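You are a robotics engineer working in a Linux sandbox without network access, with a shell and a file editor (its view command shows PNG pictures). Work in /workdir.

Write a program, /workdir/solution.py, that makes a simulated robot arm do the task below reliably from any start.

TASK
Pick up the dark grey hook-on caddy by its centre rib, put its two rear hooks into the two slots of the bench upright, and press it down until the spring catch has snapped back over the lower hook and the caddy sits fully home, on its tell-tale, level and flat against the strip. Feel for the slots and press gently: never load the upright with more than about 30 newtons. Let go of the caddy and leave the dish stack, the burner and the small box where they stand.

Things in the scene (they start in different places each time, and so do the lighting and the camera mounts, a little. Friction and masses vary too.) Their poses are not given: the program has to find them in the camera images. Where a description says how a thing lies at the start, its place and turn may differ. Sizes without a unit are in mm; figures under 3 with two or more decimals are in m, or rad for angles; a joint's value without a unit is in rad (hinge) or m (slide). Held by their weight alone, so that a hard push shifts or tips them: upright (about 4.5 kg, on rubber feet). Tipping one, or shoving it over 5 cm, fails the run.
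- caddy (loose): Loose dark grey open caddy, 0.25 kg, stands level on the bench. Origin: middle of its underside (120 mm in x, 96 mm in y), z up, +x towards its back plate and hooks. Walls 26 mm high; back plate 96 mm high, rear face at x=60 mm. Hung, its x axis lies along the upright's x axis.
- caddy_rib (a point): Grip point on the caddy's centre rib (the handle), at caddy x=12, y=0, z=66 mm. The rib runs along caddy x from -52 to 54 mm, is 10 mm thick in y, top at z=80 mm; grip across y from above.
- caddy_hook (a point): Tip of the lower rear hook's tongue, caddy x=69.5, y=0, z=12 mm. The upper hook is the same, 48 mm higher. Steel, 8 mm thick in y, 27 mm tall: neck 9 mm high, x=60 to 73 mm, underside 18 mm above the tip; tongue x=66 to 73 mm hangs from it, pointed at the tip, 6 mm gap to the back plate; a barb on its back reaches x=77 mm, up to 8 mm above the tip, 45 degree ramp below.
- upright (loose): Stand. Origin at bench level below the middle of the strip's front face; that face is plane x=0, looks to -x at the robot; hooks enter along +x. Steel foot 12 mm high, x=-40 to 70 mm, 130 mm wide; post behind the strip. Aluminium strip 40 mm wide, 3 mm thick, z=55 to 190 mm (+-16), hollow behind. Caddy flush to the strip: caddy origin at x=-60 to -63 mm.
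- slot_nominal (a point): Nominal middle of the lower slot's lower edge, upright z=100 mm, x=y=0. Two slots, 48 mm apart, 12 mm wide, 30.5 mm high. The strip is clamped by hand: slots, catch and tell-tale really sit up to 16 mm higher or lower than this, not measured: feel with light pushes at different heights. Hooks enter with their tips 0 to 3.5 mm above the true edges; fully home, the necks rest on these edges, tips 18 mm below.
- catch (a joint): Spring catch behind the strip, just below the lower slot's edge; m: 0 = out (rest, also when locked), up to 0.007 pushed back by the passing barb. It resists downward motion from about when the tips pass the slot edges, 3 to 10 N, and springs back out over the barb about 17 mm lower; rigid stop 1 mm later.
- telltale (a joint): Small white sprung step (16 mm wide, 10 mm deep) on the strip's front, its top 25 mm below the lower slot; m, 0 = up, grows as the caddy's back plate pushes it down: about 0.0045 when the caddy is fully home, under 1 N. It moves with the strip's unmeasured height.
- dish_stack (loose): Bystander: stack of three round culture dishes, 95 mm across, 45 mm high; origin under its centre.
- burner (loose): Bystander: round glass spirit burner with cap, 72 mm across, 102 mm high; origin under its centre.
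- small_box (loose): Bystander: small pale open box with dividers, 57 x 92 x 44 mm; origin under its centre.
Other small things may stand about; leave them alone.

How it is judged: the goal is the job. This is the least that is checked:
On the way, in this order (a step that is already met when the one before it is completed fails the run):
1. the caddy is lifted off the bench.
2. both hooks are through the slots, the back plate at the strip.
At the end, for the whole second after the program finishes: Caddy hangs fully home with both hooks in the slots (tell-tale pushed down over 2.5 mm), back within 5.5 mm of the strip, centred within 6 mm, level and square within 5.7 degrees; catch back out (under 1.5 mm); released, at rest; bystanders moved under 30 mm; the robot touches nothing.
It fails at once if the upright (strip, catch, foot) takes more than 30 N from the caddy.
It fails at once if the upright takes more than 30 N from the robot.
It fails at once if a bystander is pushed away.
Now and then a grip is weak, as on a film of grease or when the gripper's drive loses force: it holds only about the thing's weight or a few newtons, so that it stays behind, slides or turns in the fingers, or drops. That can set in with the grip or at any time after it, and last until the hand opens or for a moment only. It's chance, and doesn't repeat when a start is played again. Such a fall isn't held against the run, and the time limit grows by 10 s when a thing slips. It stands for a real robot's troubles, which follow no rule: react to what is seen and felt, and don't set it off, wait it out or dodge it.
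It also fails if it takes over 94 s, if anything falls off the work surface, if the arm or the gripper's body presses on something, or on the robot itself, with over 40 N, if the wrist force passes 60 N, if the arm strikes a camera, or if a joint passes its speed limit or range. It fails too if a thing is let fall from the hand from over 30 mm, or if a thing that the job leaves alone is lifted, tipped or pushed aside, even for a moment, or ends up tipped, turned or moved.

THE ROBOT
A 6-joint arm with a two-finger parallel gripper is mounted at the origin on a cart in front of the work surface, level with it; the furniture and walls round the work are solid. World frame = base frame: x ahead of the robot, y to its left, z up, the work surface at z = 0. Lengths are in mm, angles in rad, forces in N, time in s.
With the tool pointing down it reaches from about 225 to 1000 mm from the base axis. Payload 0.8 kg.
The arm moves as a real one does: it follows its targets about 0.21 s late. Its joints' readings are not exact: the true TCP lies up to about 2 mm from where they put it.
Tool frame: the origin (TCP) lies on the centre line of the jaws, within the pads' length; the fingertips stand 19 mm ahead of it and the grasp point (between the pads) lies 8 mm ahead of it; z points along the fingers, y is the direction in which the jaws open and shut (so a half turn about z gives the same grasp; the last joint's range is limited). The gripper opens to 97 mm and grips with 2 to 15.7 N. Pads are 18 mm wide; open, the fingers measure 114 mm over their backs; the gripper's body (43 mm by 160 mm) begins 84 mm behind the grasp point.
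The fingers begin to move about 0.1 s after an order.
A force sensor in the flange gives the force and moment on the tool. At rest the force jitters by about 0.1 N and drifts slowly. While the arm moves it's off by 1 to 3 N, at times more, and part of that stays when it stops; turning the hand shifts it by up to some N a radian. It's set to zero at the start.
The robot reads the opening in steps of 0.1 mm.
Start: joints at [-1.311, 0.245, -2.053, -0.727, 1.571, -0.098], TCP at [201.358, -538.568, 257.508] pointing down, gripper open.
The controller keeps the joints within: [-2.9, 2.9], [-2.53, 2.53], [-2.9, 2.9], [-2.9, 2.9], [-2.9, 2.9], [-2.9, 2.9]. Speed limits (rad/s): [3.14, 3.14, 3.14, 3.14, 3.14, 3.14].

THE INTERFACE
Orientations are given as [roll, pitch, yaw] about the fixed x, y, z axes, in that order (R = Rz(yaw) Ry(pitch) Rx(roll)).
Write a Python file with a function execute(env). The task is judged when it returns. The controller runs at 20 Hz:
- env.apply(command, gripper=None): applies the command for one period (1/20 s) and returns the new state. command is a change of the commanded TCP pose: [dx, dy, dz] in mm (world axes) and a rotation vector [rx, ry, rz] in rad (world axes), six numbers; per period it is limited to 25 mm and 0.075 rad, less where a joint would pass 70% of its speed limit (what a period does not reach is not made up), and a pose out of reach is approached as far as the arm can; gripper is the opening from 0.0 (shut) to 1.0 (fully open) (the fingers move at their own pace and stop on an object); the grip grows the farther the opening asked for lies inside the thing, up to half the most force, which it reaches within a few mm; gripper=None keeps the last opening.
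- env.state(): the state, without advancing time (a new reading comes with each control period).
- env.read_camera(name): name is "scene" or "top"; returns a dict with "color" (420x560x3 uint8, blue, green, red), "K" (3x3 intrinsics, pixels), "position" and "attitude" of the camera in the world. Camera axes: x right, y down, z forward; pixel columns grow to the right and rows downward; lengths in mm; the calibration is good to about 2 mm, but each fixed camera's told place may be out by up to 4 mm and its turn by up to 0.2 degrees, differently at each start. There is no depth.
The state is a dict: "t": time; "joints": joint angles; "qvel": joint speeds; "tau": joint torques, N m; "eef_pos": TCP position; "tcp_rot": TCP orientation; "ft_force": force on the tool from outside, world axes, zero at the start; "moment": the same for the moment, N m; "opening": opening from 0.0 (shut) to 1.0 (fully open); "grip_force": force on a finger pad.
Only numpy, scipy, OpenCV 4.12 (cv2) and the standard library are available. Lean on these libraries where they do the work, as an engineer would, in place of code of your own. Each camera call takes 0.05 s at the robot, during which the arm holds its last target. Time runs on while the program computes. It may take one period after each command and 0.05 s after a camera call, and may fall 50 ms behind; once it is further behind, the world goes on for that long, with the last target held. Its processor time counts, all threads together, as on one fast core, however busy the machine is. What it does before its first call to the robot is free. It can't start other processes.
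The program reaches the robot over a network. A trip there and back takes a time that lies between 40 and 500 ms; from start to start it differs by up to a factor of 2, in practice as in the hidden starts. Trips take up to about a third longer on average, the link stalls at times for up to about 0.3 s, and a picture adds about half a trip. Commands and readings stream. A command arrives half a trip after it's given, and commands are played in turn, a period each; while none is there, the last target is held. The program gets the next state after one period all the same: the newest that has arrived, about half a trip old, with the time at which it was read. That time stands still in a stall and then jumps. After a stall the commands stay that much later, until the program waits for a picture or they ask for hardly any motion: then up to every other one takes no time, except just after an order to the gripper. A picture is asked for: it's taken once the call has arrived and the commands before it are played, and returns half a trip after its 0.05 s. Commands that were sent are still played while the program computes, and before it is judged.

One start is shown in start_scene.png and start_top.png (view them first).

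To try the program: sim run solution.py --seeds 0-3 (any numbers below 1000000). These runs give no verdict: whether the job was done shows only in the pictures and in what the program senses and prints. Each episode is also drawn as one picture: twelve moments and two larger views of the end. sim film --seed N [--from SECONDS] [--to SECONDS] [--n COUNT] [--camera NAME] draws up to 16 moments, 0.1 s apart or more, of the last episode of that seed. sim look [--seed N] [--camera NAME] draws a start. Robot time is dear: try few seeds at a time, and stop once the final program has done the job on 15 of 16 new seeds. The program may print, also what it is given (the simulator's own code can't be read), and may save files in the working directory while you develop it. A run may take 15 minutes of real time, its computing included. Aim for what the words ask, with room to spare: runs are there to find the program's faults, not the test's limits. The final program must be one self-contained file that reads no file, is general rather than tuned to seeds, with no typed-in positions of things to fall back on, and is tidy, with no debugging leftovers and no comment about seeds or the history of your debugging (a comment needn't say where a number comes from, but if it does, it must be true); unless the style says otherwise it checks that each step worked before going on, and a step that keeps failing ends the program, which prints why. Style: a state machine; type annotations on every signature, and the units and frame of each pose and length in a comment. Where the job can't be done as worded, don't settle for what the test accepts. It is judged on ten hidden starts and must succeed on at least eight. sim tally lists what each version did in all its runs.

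View /workdir/start_scene.png

View /workdir/start_top.png

```bash
cd /workdir; ls -la; sim --help; nproc; python3 -V
```

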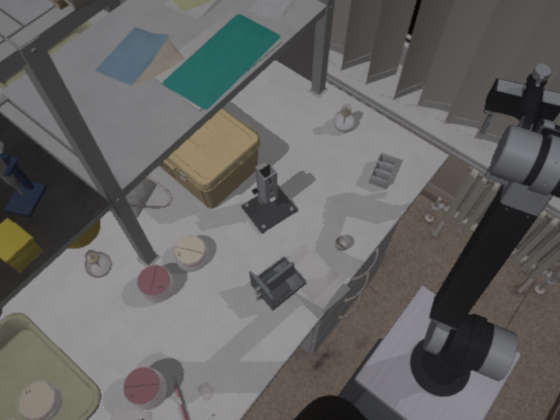

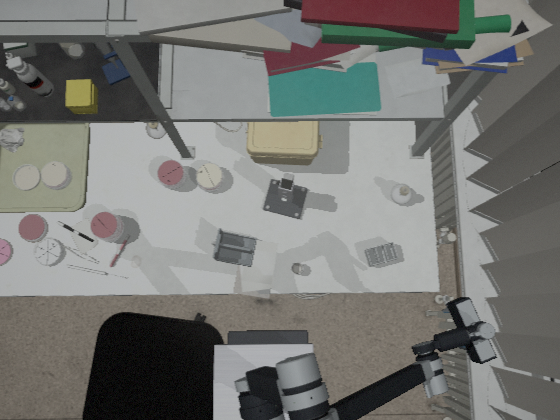

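```text
total 640
drwxr-xr-x  3 agent agent   4096 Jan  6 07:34 .
drwxr-xr-x 23 root  root    4096 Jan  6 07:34 ..
drwxr-xr-x  2 agent agent   4096 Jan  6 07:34 pics
-rw-r--r--  1 agent agent 297406 Jan  1  1970 start_scene.png
-rw-r--r--  1 agent agent 341910 Jan  1  1970 start_top.png
usage: sim [-h] {run,look,film,tally} ...

positional arguments:
  {run,look,film,tally}

options:
  -h, --help            show this help message and exit
4
Python 3.13.15
```

```bash
cd /workdir; for c in run look film tally; do sim $c --help; done; ls pics; python3 -c "import matplotlib" ; pip list 2>/dev/null
```

```bash
cd /workdir; python3 -c "
import cv2
a=cv2.imread('start_scene.png')[150:330,200:350];b=cv2.imread('start_top.png')[140:320,190:340]
import numpy as np
cv2.imwrite('z.png',cv2.resize(np.hstack([a,b]),None,fx=5,fy=5,interpolation=cv2.INTER_CUBIC))"
```

View /workdir/z.png

```text
usage: sim run [-h] [--seeds SEEDS] [--film] program

positional arguments:
  program

options:
  -h, --help     show this help message and exit
  --seeds SEEDS
  --film
usage: sim look [-h] [--seed SEED] [--camera CAMERA]

options:
  -h, --help       show this help message and exit
  --seed SEED
  --camera CAMERA
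usage: sim film [-h] [--seed SEED] [--from START] [--to STOP] [--n N]
                [--camera CAMERA]

options:
  -h, --help       show this help message and exit
  --seed SEED
  --from START
  --to STOP
  --n N
  --camera CAMERA
usage: sim tally [-h] [program]

positional arguments:
  program

options:
  -h, --help  show this help message and exit
Traceback (most recent call last):
  File "<string>", line 1, in <module>
    import matplotlib
ModuleNotFoundError: No module named 'matplotlib'
```

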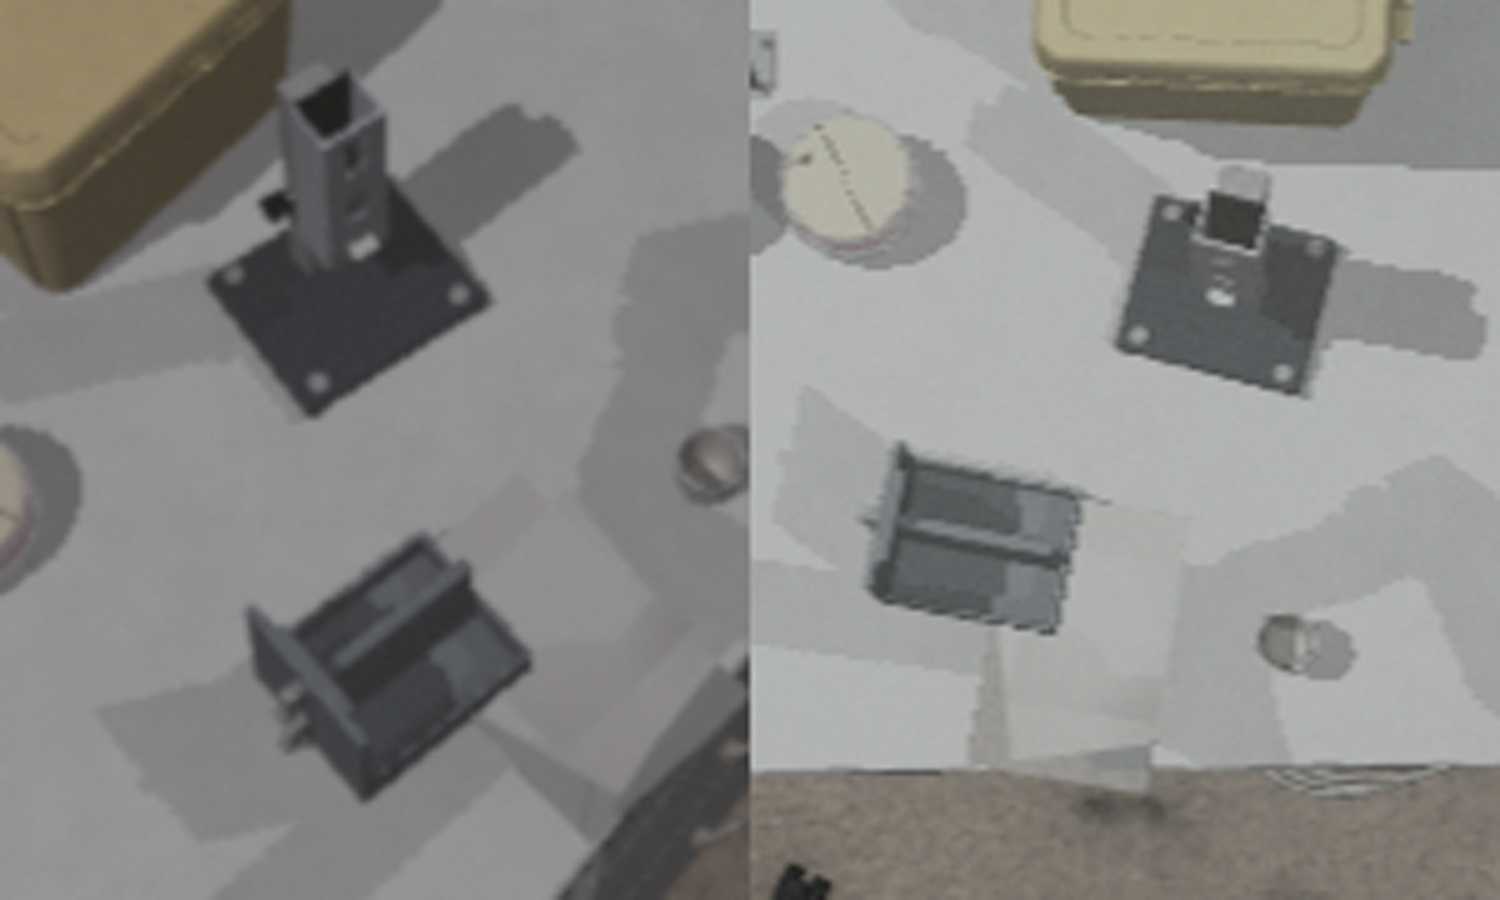

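```bash
cd /workdir; mkdir -p data; cat > grab.py <<'E'
import pickle, os, time, numpy as np
def execute(env):
    s=env.state(); print(s)
    d={'s':s}
    for n in ('scene','top'):
        d[n]=env.read_camera(n); print(n,env.state()['t'],d[n]['K'].tolist() if hasattr(d[n]['K'],'tolist') else d[n]['K'],d[n]['position'],d[n]['attitude'])
    pickle.dump(d,open('data/g_%d.pkl'%time.time_ns(),'wb'))
E
time sim run grab.py --seeds 0-3; ls data pics; for s in 4 5; do sim look --seed $s; done
```

```text
seed 0: ran (2.0 s)
  peaks (forces smoothed over 0.04 s; joint_speed as a share of its limit): {'wrist_N': 0.02, 'joint_speed': 0.0}
  printed:
    {'t': 0.0, 'joints': array([-1.31140426,  0.24579461, -2.05323167, -0.72615665,  1.57079878,
           -0.09841046]), 'qvel': array([ 2.33219957e-04, -3.04803058e-04, -6.89481822e-04, -2.63098449e-03,
           -1.13228306e-03,  4.43429208e-05]), 'tau': array([ 6.42695018e-03, -1.84783463e+01,  7.99617582e+00, -1.49732659e+00,
           -3.67304831e-04,  3.02447120e-03]), 'eef_pos': array([ 201.23364516, -538.10870987,  256.72746684]), 'tcp_rot': array([-3.14138651e+00,  2.06303371e-03, -1.21299358e+00]), 'ft_force': array([0., 0., 0.]), 'moment': array([-8.50271696e-05, -1.19635944e-03,  7.23690267e-04]), 'grip_force': 0.0, 'opening': 0.9995443247721624}
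    scene 0.2333 [[520.750950383268, 0.0, 280.9579562531323], [0.0, 520.750950383268, 205.24630925844764], [0.0, 0.0, 1.0]] [ 125.36147129  446.86451228 1338.21843595] [-2.6532859   0.01253712 -2.4916828 ]
    top 0.5917 [[525.8204982959645, 0.0, 284.97335241330336], [0.0, 525.8204982959645, 208.57169264562498], [0.0, 0.0, 1.0]] [ 263.35891064  -46.35320745 1728.62093396] [-2.95449878e+00 -2.19862061e-03 -1.56679026e+00]
seed 1: ran (1.82 s)
  peaks (forces smoothed over 0.04 s; joint_speed as a share of its limit): {'wrist_N': 0.02, 'joint_speed': 0.0}
  printed:
    {'t': 0.0, 'joints': array([-1.31139938,  0.24579908, -2.05323847, -0.7261615 ,  1.57080015,
           -0.09839757]), 'qvel': array([-0.00036383,  0.00011608, -0.00056214, -0.00230758,  0.00052913,
            0.00079769]), 'tau': array([ 8.07155247e-03, -1.84882912e+01,  7.99992937e+00, -1.49620032e+00,
            8.01322240e-03,  7.05329701e-03]), 'eef_pos': array([ 201.23596585, -538.10555976,  256.72255228]), 'tcp_rot': array([-3.14138454e+00,  2.06928251e-03, -1.21300160e+00]), 'ft_force': array([0., 0., 0.]), 'moment': array([0.01386649, 0.00924379, 0.00522504]), 'grip_force': 0.0, 'opening': 0.9995443247721624}
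    scene 0.1917 [[520.750950383268, 0.0, 280.9579562531323], [0.0, 520.750950383268, 205.24630925844764], [0.0, 0.0, 1.0]] [ 140.66734401  464.66515539 1342.80300131] [-2.6495544   0.0033724  -2.43063168]
    top 0.45 [[525.8204982959645, 0.0, 284.97335241330336], [0.0, 525.8204982959645, 208.57169264562498], [0.0, 0.0, 1.0]] [ 265.60869372  -57.79877065 1725.72517095] [-2.97387400e+00 -2.59050305e-03 -1.58992832e+00]
seed 2: ran (1.99 s)
  peaks (forces smoothed over 0.04 s; joint_speed as a share of its limit): {'wrist_N': 0.02, 'joint_speed': 0.0}
  printed:
    {'t': 0.0, 'joints': array([-1.31139282,  0.24579924, -2.05323533, -0.7261571 ,  1.57079485,
           -0.09839366]), 'qvel': array([-0.0004715 , -0.00042298,  0.00072418, -0.00196014,  0.00011078,
           -0.00059051]), 'tau': array([ 6.45419473e-03, -1.84949763e+01,  7.99587944e+00, -1.49747778e+00,
            3.20848881e-04, -5.47206621e-03]), 'eef_pos': array([ 201.23866839, -538.10509256,  256.72322789]), 'tcp_rot': array([-3.14138968e+00,  2.07122641e-03, -1.21299895e+00]), 'ft_force': array([0., 0., 0.]), 'moment': array([-0.00021287,  0.0020145 ,  0.00151912]), 'grip_force': 0.0, 'opening': 0.9995443247721624}
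    scene 0.275 [[520.750950383268, 0.0, 280.9579562531323], [0.0, 520.750950383268, 205.24630925844764], [0.0, 0.0, 1.0]] [ 121.33740889  444.95308409 1348.7935359 ] [-2.65111499e+00  1.72186031e-04 -2.44396897e+00]
    top 0.5917 [[525.8204982959645, 0.0, 284.97335241330336], [0.0, 525.8204982959645, 208.57169264562498], [0.0, 0.0, 1.0]] [ 250.12733187  -64.36687477 1752.35964344] [-2.95879718  0.0074228  -1.59948301]
seed 3: ran (1.86 s)
  peaks (forces smoothed over 0.04 s; joint_speed as a share of its limit): {'wrist_N': 0.02, 'joint_speed': 0.0}
  printed:
    {'t': 0.0, 'joints': array([-1.31139755,  0.24579837, -2.0532402 , -0.72615766,  1.57080671,
           -0.09840014]), 'qvel': array([-0.00061369,  0.00039526,  0.00026962, -0.00178827, -0.00058294,
           -0.00038776]), 'tau': array([ 1.06699155e-04, -1.85062078e+01,  7.99417089e+00, -1.48896935e+00,
            3.89962338e-03, -1.09668437e-03]), 'eef_pos': array([ 201.23777207, -538.10336684,  256.7216087 ]), 'tcp_rot': array([-3.14137752e+00,  2.07348028e-03, -1.21299720e+00]), 'ft_force': array([0., 0., 0.]), 'moment': array([-0.01091631,  0.0017098 ,  0.00832178]), 'grip_force': 0.0, 'opening': 0.9995443247721624}
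    scene 0.2083 [[520.750950383268, 0.0, 280.9579562531323], [0.0, 520.750950383268, 205.24630925844764], [0.0, 0.0, 1.0]] [ 130.23962264  456.17753107 1352.91275953] [-2.65505253 -0.01090945 -2.41867475]
    top 0.4667 [[525.8204982959645, 0.0, 284.97335241330336], [0.0, 525.8204982959645, 208.57169264562498], [0.0, 0.0, 1.0]] [ 265.61036169  -64.91750525 1747.69846601] [-2.96848673  0.00469098 -1.58319745]
4 run
data:
g_1799220905035940812.pkl
g_1799220905189328223.pkl
g_1799220905205396622.pkl
g_1799220905317009396.pkl

pics:
picture: /workdir/pics/look_1.png
picture: /workdir/pics/look_2.png

real	0m6.872s
user	0m0.031s
sys	0m0.006s
```

```bash
cd /workdir; sim run grab.py --seeds 0-3 >g0.txt;  rm data/*; cat > grab.py <<'E'
import pickle, os, time, numpy as np
def execute(env):
    d={}
    for n in ('scene','top'):
        d[n]=env.read_camera(n)
    k='%d'%(abs(d['top']['position'][0])*1e4)
    print('KEY',k,env.state()['t'])
    pickle.dump(d,open('data/g_%s.pkl'%k,'wb'))
E
sim run grab.py --seeds 0-23 > g.txt; python3 - <<'E'
import re,os,pickle,cv2,numpy as np
t=open('g.txt').read()
for s,k,tt in re.findall(r'seed (\d+):.*?KEY (\d+) ([\d.]+)',t,re.S):
    os.rename(f'data/g_{k}.pkl',f'data/s{s}.pkl'); print(s,tt,end='; ')
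for n,sl in (('top',np.s_[90:330,100:460]),('scene',np.s_[70:400,100:460])):
  for b in (0,12):
    im=[pickle.load(open(f'data/s{s}.pkl','rb'))[n]['color'][sl] for s in range(b,b+12)]
    cv2.imwrite(f'm_{n}{b}.png',cv2.resize(np.vstack([np.hstack(im[i*4:i*4+4]) for i in range(3)]),None,fx=1.3,fy=1.3))
E
```

View /workdir/m_top0.png

View /workdir/m_scene0.png

View /workdir/m_top12.png

```text
0 0.5917; 1 0.45; 2 0.5917; 3 0.4667; 4 0.5917; 5 0.5083; 6 0.55; 7 0.5; 8 0.5083; 9 0.4583; 10 0.575; 11 0.525; 12 0.6417; 13 0.3833; 14 0.475; 15 0.4; 16 0.4833; 17 0.3917; 18 0.425; 19 0.4583; 20 0.375; 21 0.5833; 22 0.6167; 23 0.4;
```

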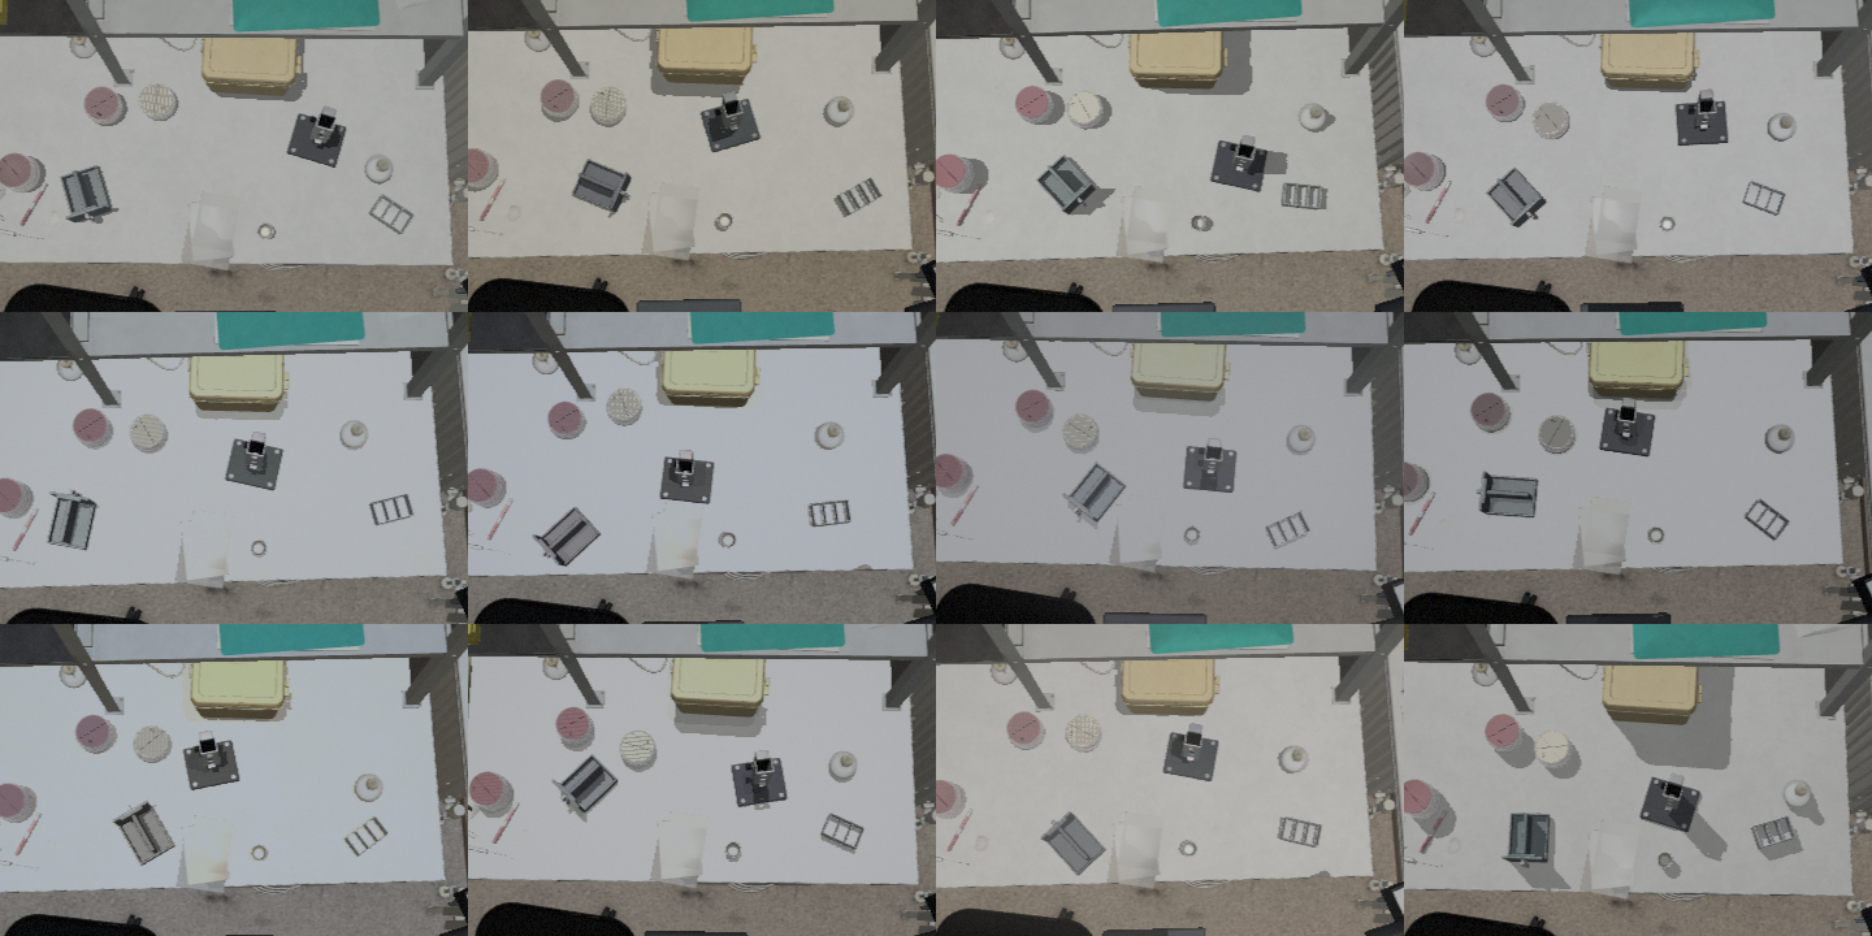

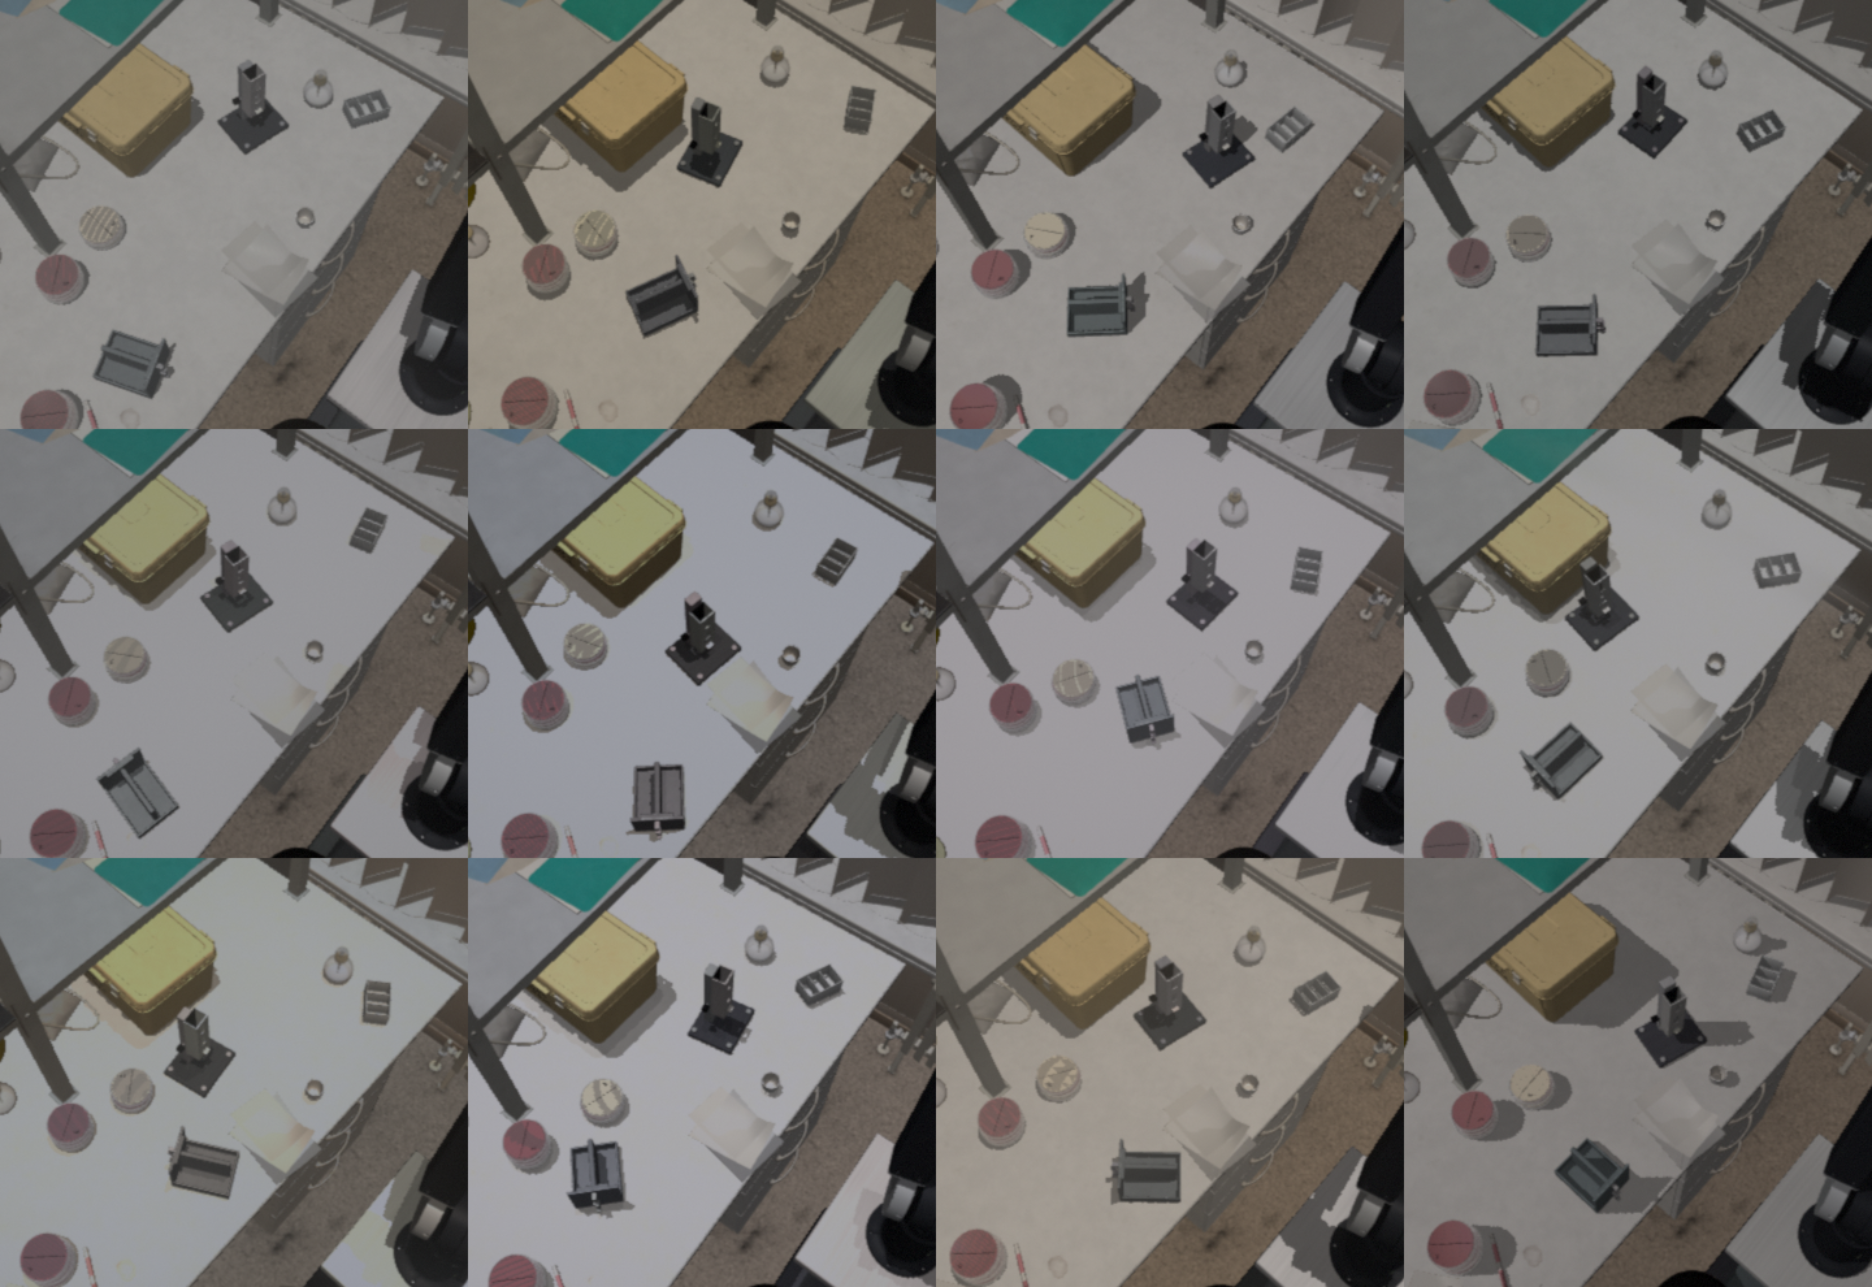

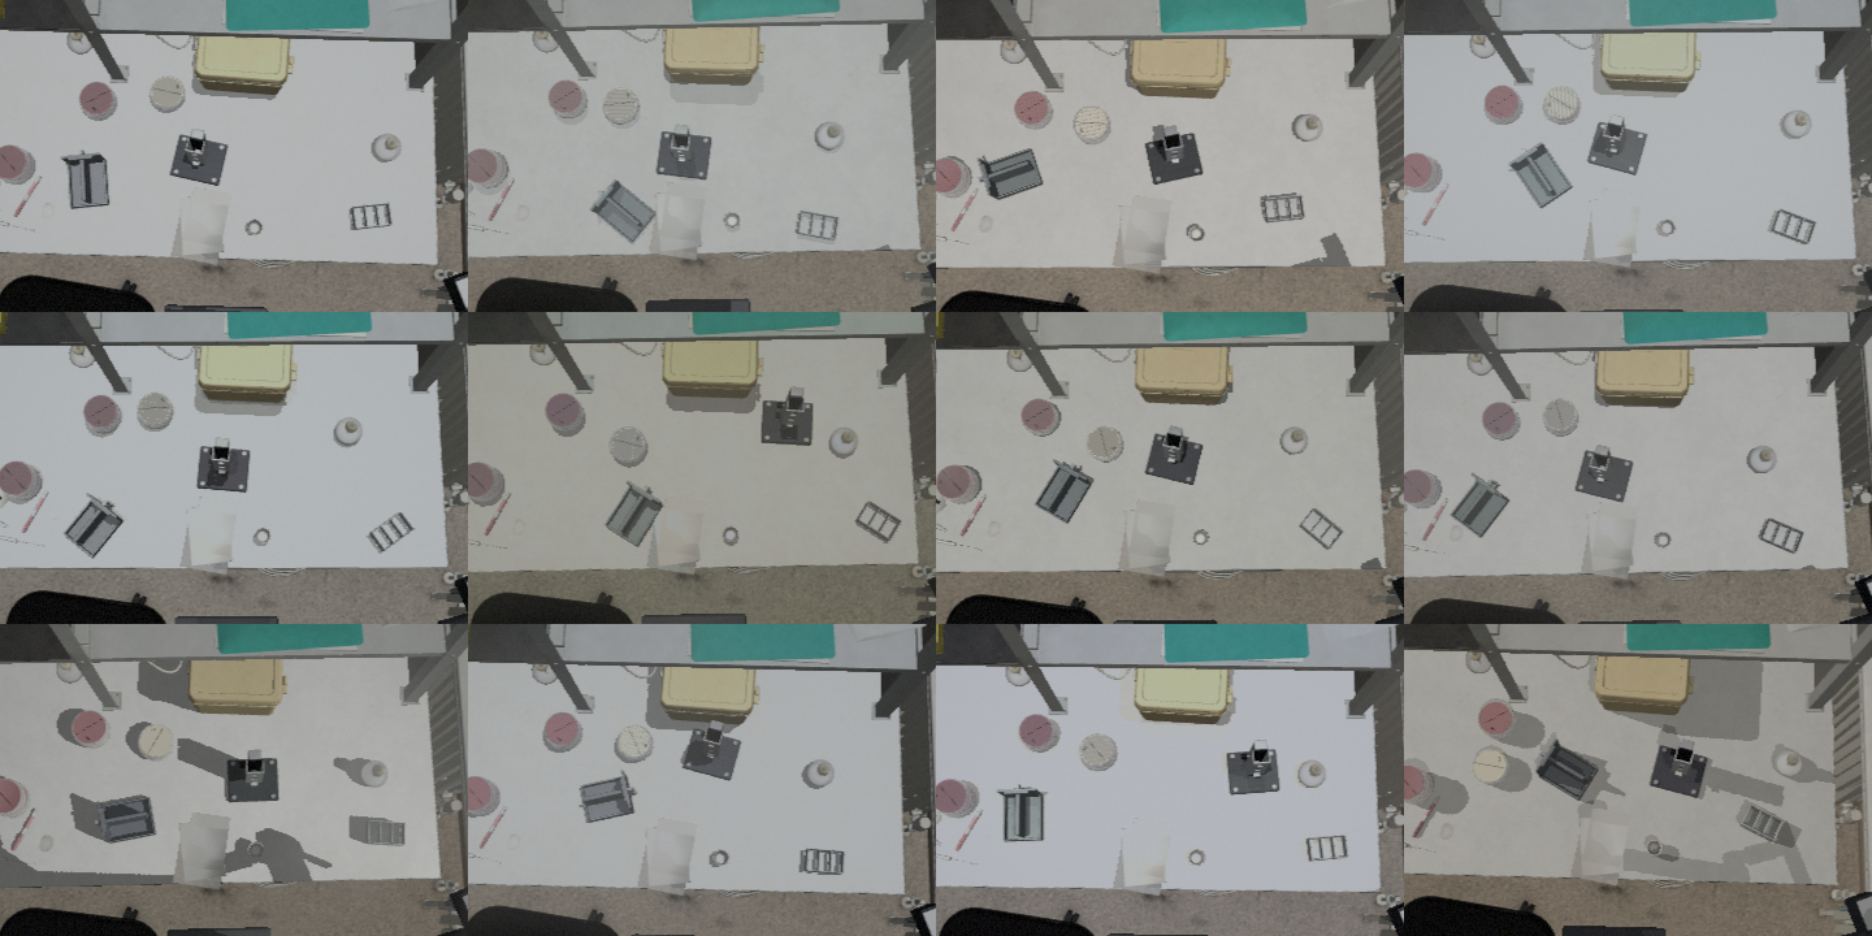

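```bash
cd /workdir; sim look --seed 0 --camera foo; python3 - <<'E'
import pickle,cv2,numpy as np
L=lambda s:pickle.load(open(f'data/s{s}.pkl','rb'))
def crop(s,n,x,y):
    a=L(s)[n]['color'][y-40:y+40,x-35:x+35].astype(float)
    a=(np.clip(a/a.max(),0,1)**0.7*255).astype(np.uint8)
    return cv2.resize(a,None,fx=6,fy=6,interpolation=cv2.INTER_CUBIC)
def m(s,X,Y): return crop(s,'scene',int(100+(X%468)/1.3),int(70+(Y%429)/1.3))
r1=[m(0,252,108),m(6,1202,583),m(9,720,1005),m(4,235,585)]
r2=[m(0,135,363),m(6,1145,708),m(4,138,792),m(8,203,1165)]
cv2.imwrite('z.png',np.vstack([np.hstack(r1),np.hstack(r2)]))
E
```

View /workdir/z.png

View /workdir/pics/look_1.png

```text
refused: cameras: scene, top
```

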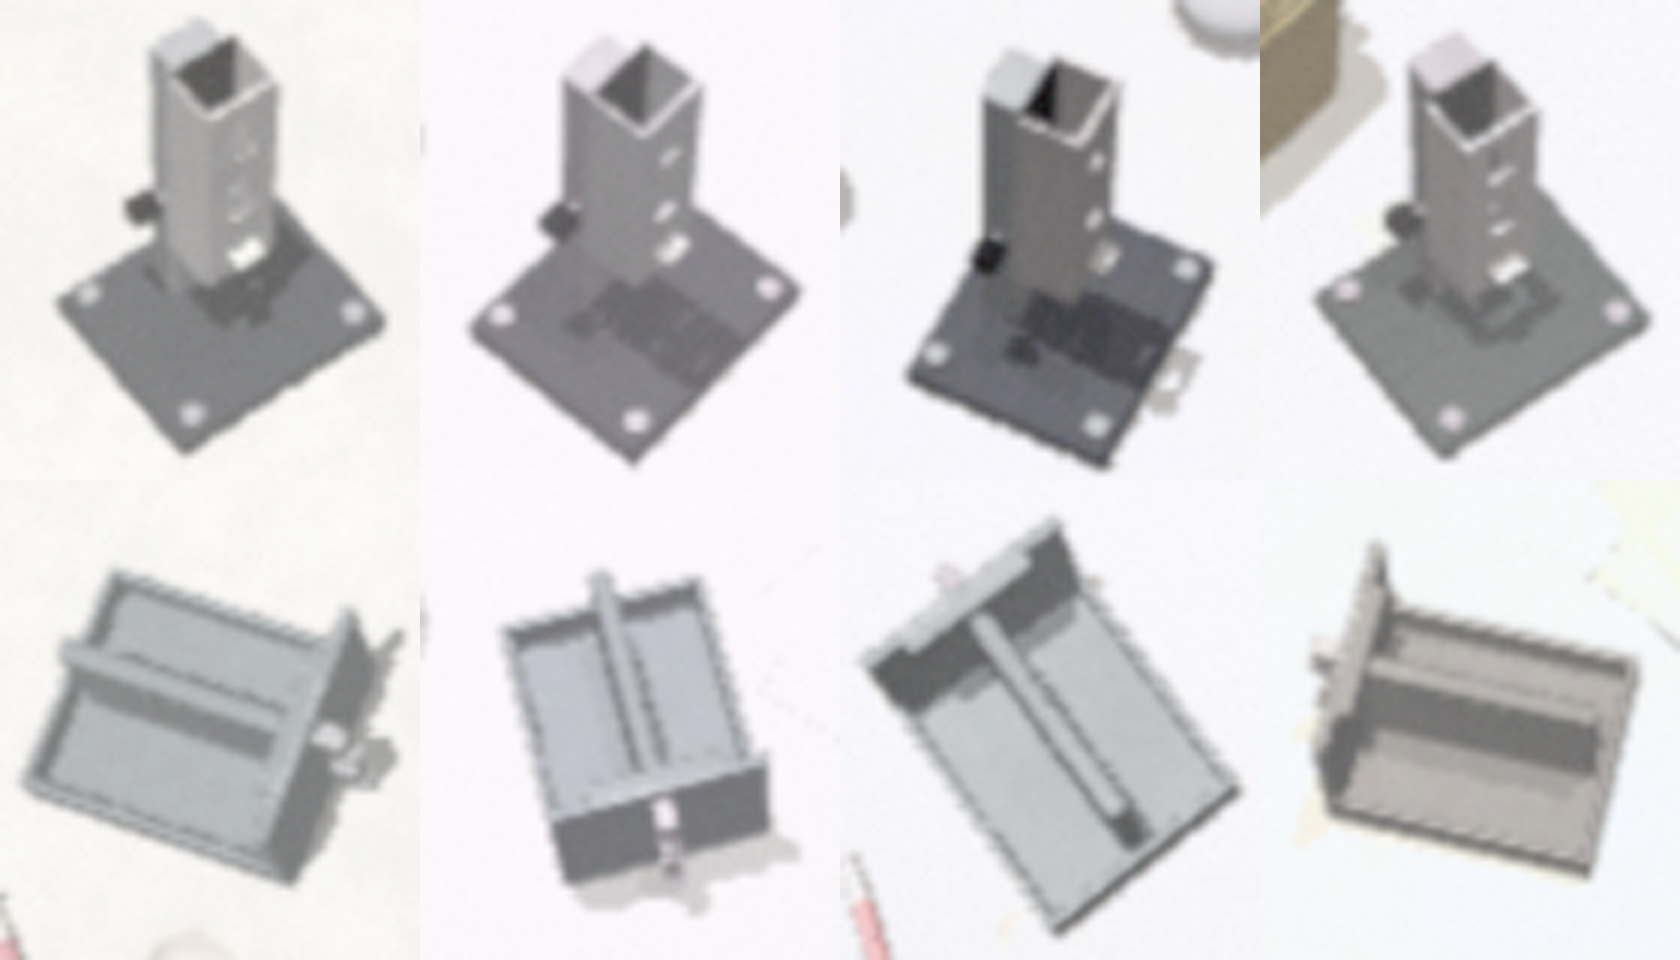

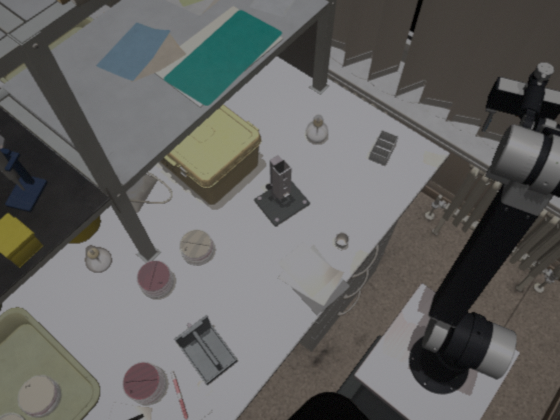

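```bash
cd /workdir; cat > vis.py <<'E'
from __future__ import annotations
from dataclasses import dataclass, field
from graphlib import TopologicalSorter, CycleError
import cv2, numpy as np
from scipy.spatial.transform import Rotation
cv2.setNumThreads(1)
Array=np.ndarray

def pose_at(position, yaw=0.0):
    T=np.eye(4); T[:3,:3]=Rotation.from_euler('z',yaw).as_matrix(); T[:3,3]=position; return T
def yaw_of(T): return float(np.arctan2(T[1,0],T[0,0]))
def transform(T,p): return np.asarray(p,float)@T[:3,:3].T+T[:3,3]

class View:
    def __init__(self, shot):
        self.grey=cv2.cvtColor(shot['color'],cv2.COLOR_BGR2GRAY).astype(np.float32)
        self.K=np.array(shot['K'],float); self.position=np.array(shot['position'],float)
        self.R=Rotation.from_euler('xyz',shot['attitude']).as_matrix()
        self.shift=np.zeros(2)
    def project(self,p):
        q=(p-self.position)@self.R@self.K.T
        return q[...,:2]/q[...,2:]+self.shift

CORNERS=np.array([[i,j,k] for i in (0,1) for j in (0,1) for k in (0,1)])
FACES=np.array([[0,1,3,2],[4,5,7,6],[0,1,5,4],[2,3,7,6],[0,2,6,4],[1,3,7,5]])
class Model:
    def __init__(self, boxes):
        b=np.array(boxes,float)
        self.lo,self.hi=b[:,0:6:2],b[:,1:6:2]; self.material=b[:,6].astype(int)
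        self.corners=self.lo[:,None]+CORNERS*(self.hi-self.lo)[:,None]
        self.labels=1+6*(self.material.max()+1)
    def faces(self,eye):
        """back to front"""
        gap=self.hi[:,None]<=self.lo[None]+1e-6   # i wholly below j on axis
        i_first=(gap&(eye>self.hi[:,None])).any(2)|(gap.transpose(1,0,2)&(eye<self.lo[:,None])).any(2)
        before=i_first&~i_first.T
        left=np.ones(len(self.lo),bool); out=[]
        while left.any():
            n=np.where(left,before[left].sum(0),1e9).argmin(); left[n]=False
            for a in range(3):
                if eye[a]<self.lo[n,a]: out.append((n,2*a))
                elif eye[a]>self.hi[n,a]: out.append((n,2*a+1))
        box,face=np.array(out).T
        return self.corners[box[:,None],FACES[face]],1+6*self.material[box]+face

SS=5
BLUR=0.7
def window(view,pts,margin):
    uv=view.project(pts.reshape(-1,3))
    lo=np.maximum(np.floor(uv.min(0)-margin),0).astype(int); hi=np.minimum(np.ceil(uv.max(0)+margin),view.grey.shape[::-1]).astype(int)
    return lo,hi
def paint(uv,values,lo,hi,dtype=np.float32,ss=SS):
    w,h=hi-lo
    im=np.zeros((h*ss,w*ss),dtype)
    q=np.round(((uv-lo+0.5)*ss-0.5)*16).astype(np.int32)
    for poly,v in zip(q,values.tolist()): cv2.fillConvexPoly(im,poly,v,cv2.LINE_8,4)
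    return im
def edges(im,blur=0.0):
    if blur: im=cv2.GaussianBlur(im,(0,0),blur)
    return np.stack([cv2.Sobel(im,cv2.CV_32F,1,0,scale=1/8),cv2.Sobel(im,cv2.CV_32F,0,1,scale=1/8)],2)
def drawn(uv,values,lo,hi,ss=SS):
    return edges(cv2.resize(paint(uv,values,lo,hi,ss=ss),tuple(hi-lo),interpolation=cv2.INTER_AREA),BLUR)
def coverage(uv,labels,n,lo,hi):
    w,h=hi-lo
    lab=paint(uv,labels,lo,hi,np.uint8)
    pix=(np.arange(h*SS)//SS*w)[:,None]+np.arange(w*SS)//SS
    return (np.bincount((pix*n+lab).ravel(),minlength=h*w*n).reshape(h,w,n)/SS**2).astype(np.float32)

def fit(view,build,p0,steps,iters=8,sigma=None,hidden=None,dbg=None):
    """build(p)->(model,pose). returns p, cost, info"""
    p=np.array(p0,float); m,T=build(p)
    lo,hi=window(view,transform(T,m.corners),6)
    patch=view.grey[lo[1]:hi[1],lo[0]:hi[0]]; patch=patch/np.percentile(patch,85)
    seen=edges(patch).ravel(); w=np.ones_like(seen)
    def proj(p):
        m,T=build(p); f,l=m.faces(transform(np.linalg.inv(T),view.position)); return view.project(transform(T,f)),l
    for it in range(iters):
        uv,l=proj(p); used=np.unique(l)
        A=edges(coverage(uv,np.searchsorted(used,l)+1,len(used)+1,lo,hi)[...,1:],BLUR).transpose(0,1,2,3).reshape(-1,len(used)) if True else 0
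        act=np.abs(A).sum(1)>0.01
        for _ in range(2):
            Aw=A*w[:,None]; c=np.linalg.solve(Aw.T@A+1e-3*np.eye(len(used)),Aw.T@seen-1e-3*0.4)
            r=seen-A@c; s=max(0.02,0.08*0.6**it)
            r2=(r.reshape(-1,2)**2).sum(1).repeat(2); w=1/(1+r2/s**2)
        cost=np.log1p(r2/0.02**2).sum(); base=np.log1p((seen.reshape(-1,2)**2).sum(1).repeat(2)/0.02**2).sum()
        if it==iters-1: break
        shade=np.full(m.labels,-0.4); shade[used]=c
        J=[]
        for k,st in enumerate(steps):
            d=np.zeros(len(p)); d[k]=st
            a,la=proj(p+d); b,lb=proj(p-d)
            J.append((drawn(a,shade[la],lo,hi)-drawn(b,shade[lb],lo,hi)).ravel()/2)
        J=np.column_stack(J+[A]); H=(J*w[:,None]).T@J; g=J.T@(w*r)
        H+=1e-4*np.eye(len(H))
        p+=1.3*np.linalg.solve(H,g)[:len(p)]*steps
    if dbg is not None:
        cv_=coverage(uv,np.searchsorted(used,l)+1,len(used)+1,lo,hi)[...,1:]
        dbg.append((patch,cv2.GaussianBlur(1+cv_@c.astype(np.float32),(0,0),BLUR),dict(zip(used,c))))
    return p,cost,1-cost/base

def caddy(floor=4,wall=4,back=6,lipx=10,lipy=30,lipz=8,bw=48,fw=4):
    x=60-back
    B=[(-60+fw,x,-48+wall,48-wall,0,floor,0),(-60,-60+fw,-48,48,0,26,1),(-60+fw,x,-48,-48+wall,0,26,1),(-60+fw,x,48-wall,48,0,26,1),
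       (x,60,-bw,bw,0,96,1),(-52,x,-5,5,floor,80,1),(x-lipx,x,-lipy,lipy,96-lipz,96,1)]
    for z in (12,60): B+=[(60,66,-4,4,z+18,z+27,2),(66,73,-4,4,z+2,z+27,2),(73,77,-4,4,z+5,z+8,2)]
    return Model(B)
def upright(dz=0,d=32,pw=20,pd=24,ph=205,sx0=-28,sx1=58,sy=53,sr=5,kz=60,kx=45,ky=38,kr=8,sh=3):
    B=[(-40,70,-65,65,0,12,0),(d,d+pd,-pw,pw,12,ph,1),(3,d,-20,-17,55+dz,190+dz,2),(3,d,17,20,55+dz,190+dz,2),
       (0,3,-20,-6,55+dz,190+dz,2),(0,3,6,20,55+dz,190+dz,2),(0,3,-6,6,55+dz,100+dz,2),(0,3,-6,6,130.5+dz,148+dz,2),(0,3,-6,6,178.5+dz,190+dz,2),
       (-10,0,-8,8,71+dz,75+dz,3),(kx-kr,kx+kr,pw+2,ky,kz-kr,kz+kr,4)]
    for x in (sx0,sx1):
        for y in (-sy,sy): B.append((x-sr,x+sr,y-sr,y+sr,12,12+sh,5))
    return Model(B)

def candidates(views,n=6):
    xs,ys=np.arange(250,900,5.),np.arange(-700,700,5.)
    g=np.stack([*np.meshgrid(xs,ys),np.full((len(ys),len(xs)),20.)],2)
    sc=[]
    for v in views:
        uv=v.project(g).astype(np.float32)
        im=np.log(cv2.remap(v.grey,uv,None,cv2.INTER_LINEAR,borderMode=cv2.BORDER_REPLICATE)+20)
        im=cv2.GaussianBlur(im,(0,0),1)
        th=cv2.morphologyEx(im,cv2.MORPH_BLACKHAT,np.ones((37,37),np.uint8))
        sc.append(cv2.GaussianBlur(th,(0,0),5))
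    s=np.minimum(*sc)
    pk=np.argwhere(s==cv2.dilate(s,np.ones((17,17),np.uint8)))
    pk=pk[np.argsort(-s[tuple(pk.T)])][:n]
    return [(g[i,j,:2],s[i,j]) for i,j in pk]
def nominal(l,mats):
    l=l-1; return np.array(mats)[l//6]*np.where(l%6==5,1,0.6)-1
def match(view,m,T,mats,reach=14):
    f,l=m.faces(transform(np.linalg.inv(T),view.position)); f=transform(T,f)
    lo,hi=window(view,f,2)
    if (lo<reach).any() or (hi+reach>view.grey.shape[::-1]).any(): return 0,np.zeros(2)
    t=drawn(view.project(f),nominal(l,mats),lo,hi,2)
    patch=view.grey[lo[1]-reach:hi[1]+reach,lo[0]-reach:hi[0]+reach]
    sq=lambda e:e/np.sqrt((e**2).sum(2,keepdims=True)+0.04**2)
    r=cv2.matchTemplate(sq(edges(patch/np.float32(np.percentile(patch,85)))),sq(t),cv2.TM_CCORR_NORMED)
    _,s,_,at=cv2.minMaxLoc(r)
    c=T[:3,3]; Jm=np.column_stack([view.project(c+e)-view.project(c) for e in np.eye(3)[:2]])
    return s,c[:2]+np.linalg.solve(Jm,np.array(at)-reach)
E
cat > t1.py <<'E'
from vis import *
import pickle,time
res={}
for s in range(24):
    d=pickle.load(open(f'data/s{s}.pkl','rb')); V=[View(d[n]) for n in ('scene','top')]
    t=time.time(); C=candidates(V)
    for name,m,mats,yaws in (('c',caddy(),[.55,.55,.8],np.arange(0,6.28,np.pi/15)),('u',upright(),[.3,.8,.8,1.1,.1,.8],np.arange(-.8,.81,.16))):
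        R=[]
        for ci,(xy,_) in enumerate(C):
            for y in yaws:
                r=[match(v,m,pose_at([*xy,0],y),mats) for v in V]
                R.append((r[0][0]+r[1][0],ci,y,r[0][1],r[1][1]))
        R.sort(key=lambda r:-r[0]); b=R[0]
        other=max(r[0] for r in R if r[1]!=b[1]); oy=max(r[0] for r in R if r[1]==b[1] and np.cos(r[2]-b[2])<.8)if name=='c' else 0
        t1=time.time()-t
        P=[fit(v,lambda p:(m,pose_at([p[0],p[1],0],p[2])),[*b[3+i],b[2]],np.array([1,1,.02])) for i,v in enumerate(V)]
        res[s,name]=[p[0] for p in P]
        print(s,name,b[1],'%.2f %.2f %.2f'%(b[0],other,oy),P[0][0].round(2),(P[1][0]-P[0][0]).round(3),'%.2f %.2f'%(P[0][2],P[1][2]),'%.2f %.2f'%(t1,time.time()-t))
pickle.dump(res,open('res.pkl','wb'))
E
export OMP_NUM_THREADS=1 OPENBLAS_NUM_THREADS=1; sed -i 's/edges(coverage(uv,np.searchsorted(used,l)+1,len(used)+1,lo,hi)\[...,1:\],BLUR).transpose(0,1,2,3).reshape(-1,len(used)) if True else 0/edges(np.ascontiguousarray(coverage(uv,np.searchsorted(used,l)+1,len(used)+1,lo,hi)[...,1:]),BLUR).reshape(-1,len(used))/' vis.py; python3 t1.py
```

```text
0 c 2 1.17 0.72 0.87 [476.57 343.4    3.47] [ 8.318e+00 -3.491e+00 -3.000e-03] 0.50 0.27 0.58 0.65
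0 u 0 1.31 0.44 0.00 [ 6.0567e+02 -2.3848e+02 -2.9000e-01] [ 9.781e+00 -8.760e-01 -1.000e-03] 0.24 0.29 0.86 0.96
1 c 2 1.13 0.73 0.90 [485.53 202.09   4.3 ] [-5.73   1.691  0.01 ] 0.37 0.29 0.56 0.63
1 u 0 1.05 0.57 0.00 [ 6.2045e+02 -1.3013e+02  2.6000e-01] [-5.036  2.357  0.011] 0.22 0.26 0.83 0.92
2 c 2 0.92 0.70 0.79 [496.48 230.35   3.88] [ 6.174 -4.905 -0.008] 0.34 0.17 0.49 0.55
2 u 0 1.22 0.51 0.00 [ 5.1708e+02 -2.0968e+02 -2.5000e-01] [ 6.032e+00 -6.890e+00  1.000e-03] 0.20 0.34 0.74 0.85
3 c 5 1.14 0.63 0.91 [466.4  271.74   3.89] [-3.239e+00 -3.238e+00 -3.000e-03] 0.54 0.46 0.51 0.57
3 u 0 1.09 0.55 0.00 [ 6.3610e+02 -2.0621e+02  3.0000e-02] [-2.127 -2.63   0.013] 0.18 0.28 0.75 0.85
4 c 4 1.59 0.62 1.09 [464.16 355.89   6.08] [-1.049  0.041 -0.012] 0.46 0.41 0.50 0.57
4 u 1 1.17 0.43 0.00 [ 5.9039e+02 -1.0431e+02 -2.5000e-01] [-7.447e+00  2.388e+00 -6.000e-03] 0.24 0.30 0.77 0.88
5 c 3 1.54 0.77 1.18 [409.27 292.58   2.32] [-3.273e+00 -5.000e-02 -2.000e-03] 0.43 0.47 0.52 0.57
5 u 1 1.12 0.46 0.00 [ 5.331e+02 -2.660e+00 -1.300e-01] [-3.435e+00 -2.838e+00  1.000e-03] 0.23 0.35 0.76 0.86
6 c 1 0.64 0.62 0.64 [ 559.18 -149.4     1.5 ] [-3.157e+00 -3.430e+00 -3.000e-03] 0.03 0.00 0.49 0.55
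6 u 1 1.14 0.43 0.00 [ 5.5121e+02 -1.5422e+02 -7.0000e-02] [-2.537 -0.298 -0.007] 0.27 0.36 0.73 0.82
7 c 3 1.54 0.64 1.14 [490.21 252.47   1.48] [5.923 0.198 0.007] 0.56 0.39 0.52 0.58
7 u 1 1.05 0.53 0.00 [ 6.3386e+02 -3.4490e+01 -1.7000e-01] [ 8.020e+00 -3.568e+00  2.000e-03] 0.25 0.23 0.79 0.88
8 c 4 1.19 0.67 0.98 [449.24 173.82   0.51] [-6.451e+00 -2.660e-01 -3.000e-03] 0.59 0.33 0.48 0.54
8 u 0 1.28 0.48 0.00 [6.1546e+02 7.9000e-01 1.8000e-01] [-8.705e+00  1.773e+00 -3.000e-03] 0.25 0.25 0.73 0.82
9 c 2 1.34 0.70 0.98 [556.25 269.41   2.37] [ 7.505e+00 -3.451e+00 -6.000e-03] 0.33 0.32 0.54 0.60
9 u 1 1.26 0.46 0.00 [ 5.5168e+02 -1.7647e+02  1.7000e-01] [ 7.550e+00 -1.545e+00 -6.000e-03] 0.26 0.25 0.80 0.89
10 c 5 1.14 0.64 1.02 [409.   181.03   0.73] [ 0.161 -0.135  0.   ] 0.40 0.49 0.50 0.56
10 u 1 1.20 0.54 0.00 [ 6.1513e+02 -1.1527e+02 -2.2000e-01] [ 0.962 -1.247  0.011] 0.23 0.33 0.75 0.85
11 c 2 1.31 0.71 0.90 [437.07 230.59   3.14] [-1.701 -0.084 -0.006] 0.32 0.33 0.50 0.55
11 u 0 1.22 0.49 0.00 [ 5.1100e+02 -1.1746e+02 -2.9000e-01] [-0.689 -1.944  0.005] 0.23 0.34 0.75 0.84
12 c 3 1.30 0.63 0.98 [4.9349e+02 3.1832e+02 1.3000e-01] [1.149e+00 4.796e+00 3.000e-03] 0.52 0.40 0.57 0.63
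12 u 1 1.18 0.39 0.00 [ 5.4624e+02  4.0600e+01 -2.0000e-01] [6.980e-01 2.191e+00 1.000e-03] 0.33 0.35 0.83 0.94
13 c 1 0.68 0.60 0.63 [551.84  13.08   1.45] [ 2.876 -7.801 -0.023] 0.01 0.14 0.56 0.62
13 u 1 1.26 0.36 0.00 [ 5.4004e+02  1.3660e+01 -1.5000e-01] [ 5.277 -3.001  0.008] 0.26 0.39 0.80 0.91
14 c 3 1.52 0.68 1.10 [546.14 356.11   1.92] [-4.282e+00  1.025e+00 -1.000e-03] 0.45 0.40 0.58 0.65
14 u 0 1.31 0.44 0.00 [ 5.7081e+02 -5.4530e+01  2.2000e-01] [-4.911e+00  1.998e+00 -4.000e-03] 0.30 0.32 0.86 0.95
15 c 1 0.70 0.61 0.63 [586.04  20.48   1.31] [-3.940e-01 -6.444e+00 -4.000e-03] 0.01 0.04 0.50 0.56
15 u 1 1.14 0.43 0.00 [ 5.8036e+02  1.9340e+01 -2.7000e-01] [-2.111e+00  2.345e+00 -1.000e-03] 0.23 0.33 0.74 0.84
16 c 3 1.44 0.77 1.10 [415.66 325.06   5.62] [-3.608e+00 -8.244e+00  1.000e-03] 0.42 0.45 0.55 0.61
16 u 1 1.16 0.50 0.00 [ 5.5177e+02 -5.0600e+00 -9.0000e-02] [-5.1e+00 -7.7e+00 -2.0e-03] 0.24 0.29 0.82 0.92
17 c 4 0.78 0.64 0.74 [759.86 -96.95   4.62] [-10.494 -23.583   0.041] 0.02 0.01 0.51 0.56
17 u 1 1.11 0.39 0.00 [ 6.5961e+02 -2.5714e+02 -1.0000e-01] [-5.378 -1.872  0.009] 0.20 0.27 0.75 0.85
18 c 3 1.21 0.70 0.88 [507.46 242.13   5.75] [6.190e-01 4.347e+00 3.000e-03] 0.56 0.38 0.51 0.57
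18 u 0 1.10 0.40 0.00 [ 5.8414e+02 -4.1760e+01 -2.5000e-01] [-2.462e+00  5.526e+00  1.000e-03] 0.19 0.28 0.75 0.85
19 c 3 1.60 0.73 1.17 [479.09 357.68   5.64] [ 5.636  5.459 -0.   ] 0.46 0.50 0.51 0.58
19 u 2 1.21 0.49 0.00 [ 5.3916e+02  4.5150e+01 -2.6000e-01] [ 6.184e+00  2.859e+00 -1.000e-03] 0.35 0.37 0.77 0.88
20 c 1 0.92 0.63 0.81 [473.56 206.47   1.74] [-2.025 -1.779  0.004] 0.25 0.13 0.56 0.62
20 u 0 1.16 0.48 0.00 [ 554.57 -110.2    -0.  ] [-1.777 -2.724  0.015] 0.26 0.28 0.83 0.92
21 c 4 1.28 0.63 1.03 [537.73 186.69   4.95] [ 8.810e-01  4.084e+00 -2.000e-03] 0.39 0.35 0.51 0.57
21 u 1 0.98 0.46 0.00 [ 6.5146e+02 -7.7510e+01 -2.5000e-01] [-0.019  4.202 -0.   ] 0.14 0.21 0.76 0.87
22 c 3 1.45 0.66 1.04 [4.8296e+02 3.3633e+02 4.0000e-02] [ 6.955e+00 -2.309e+00 -1.000e-03] 0.54 0.42 0.61 0.68
22 u 1 1.16 0.39 0.00 [ 5.9133e+02 -2.5289e+02  9.0000e-02] [ 7.524e+00 -5.961e+00 -6.000e-03] 0.30 0.30 0.93 1.03
23 c 0 1.40 0.62 1.15 [577.42 115.8    1.06] [ 4.526e+00 -2.875e+00 -2.000e-03] 0.37 0.24 0.54 0.60
23 u 1 1.14 0.63 0.00 [ 5.7671e+02 -1.6618e+02 -2.3000e-01] [ 1.041 -2.364 -0.008] 0.27 0.29 0.80 0.91
```

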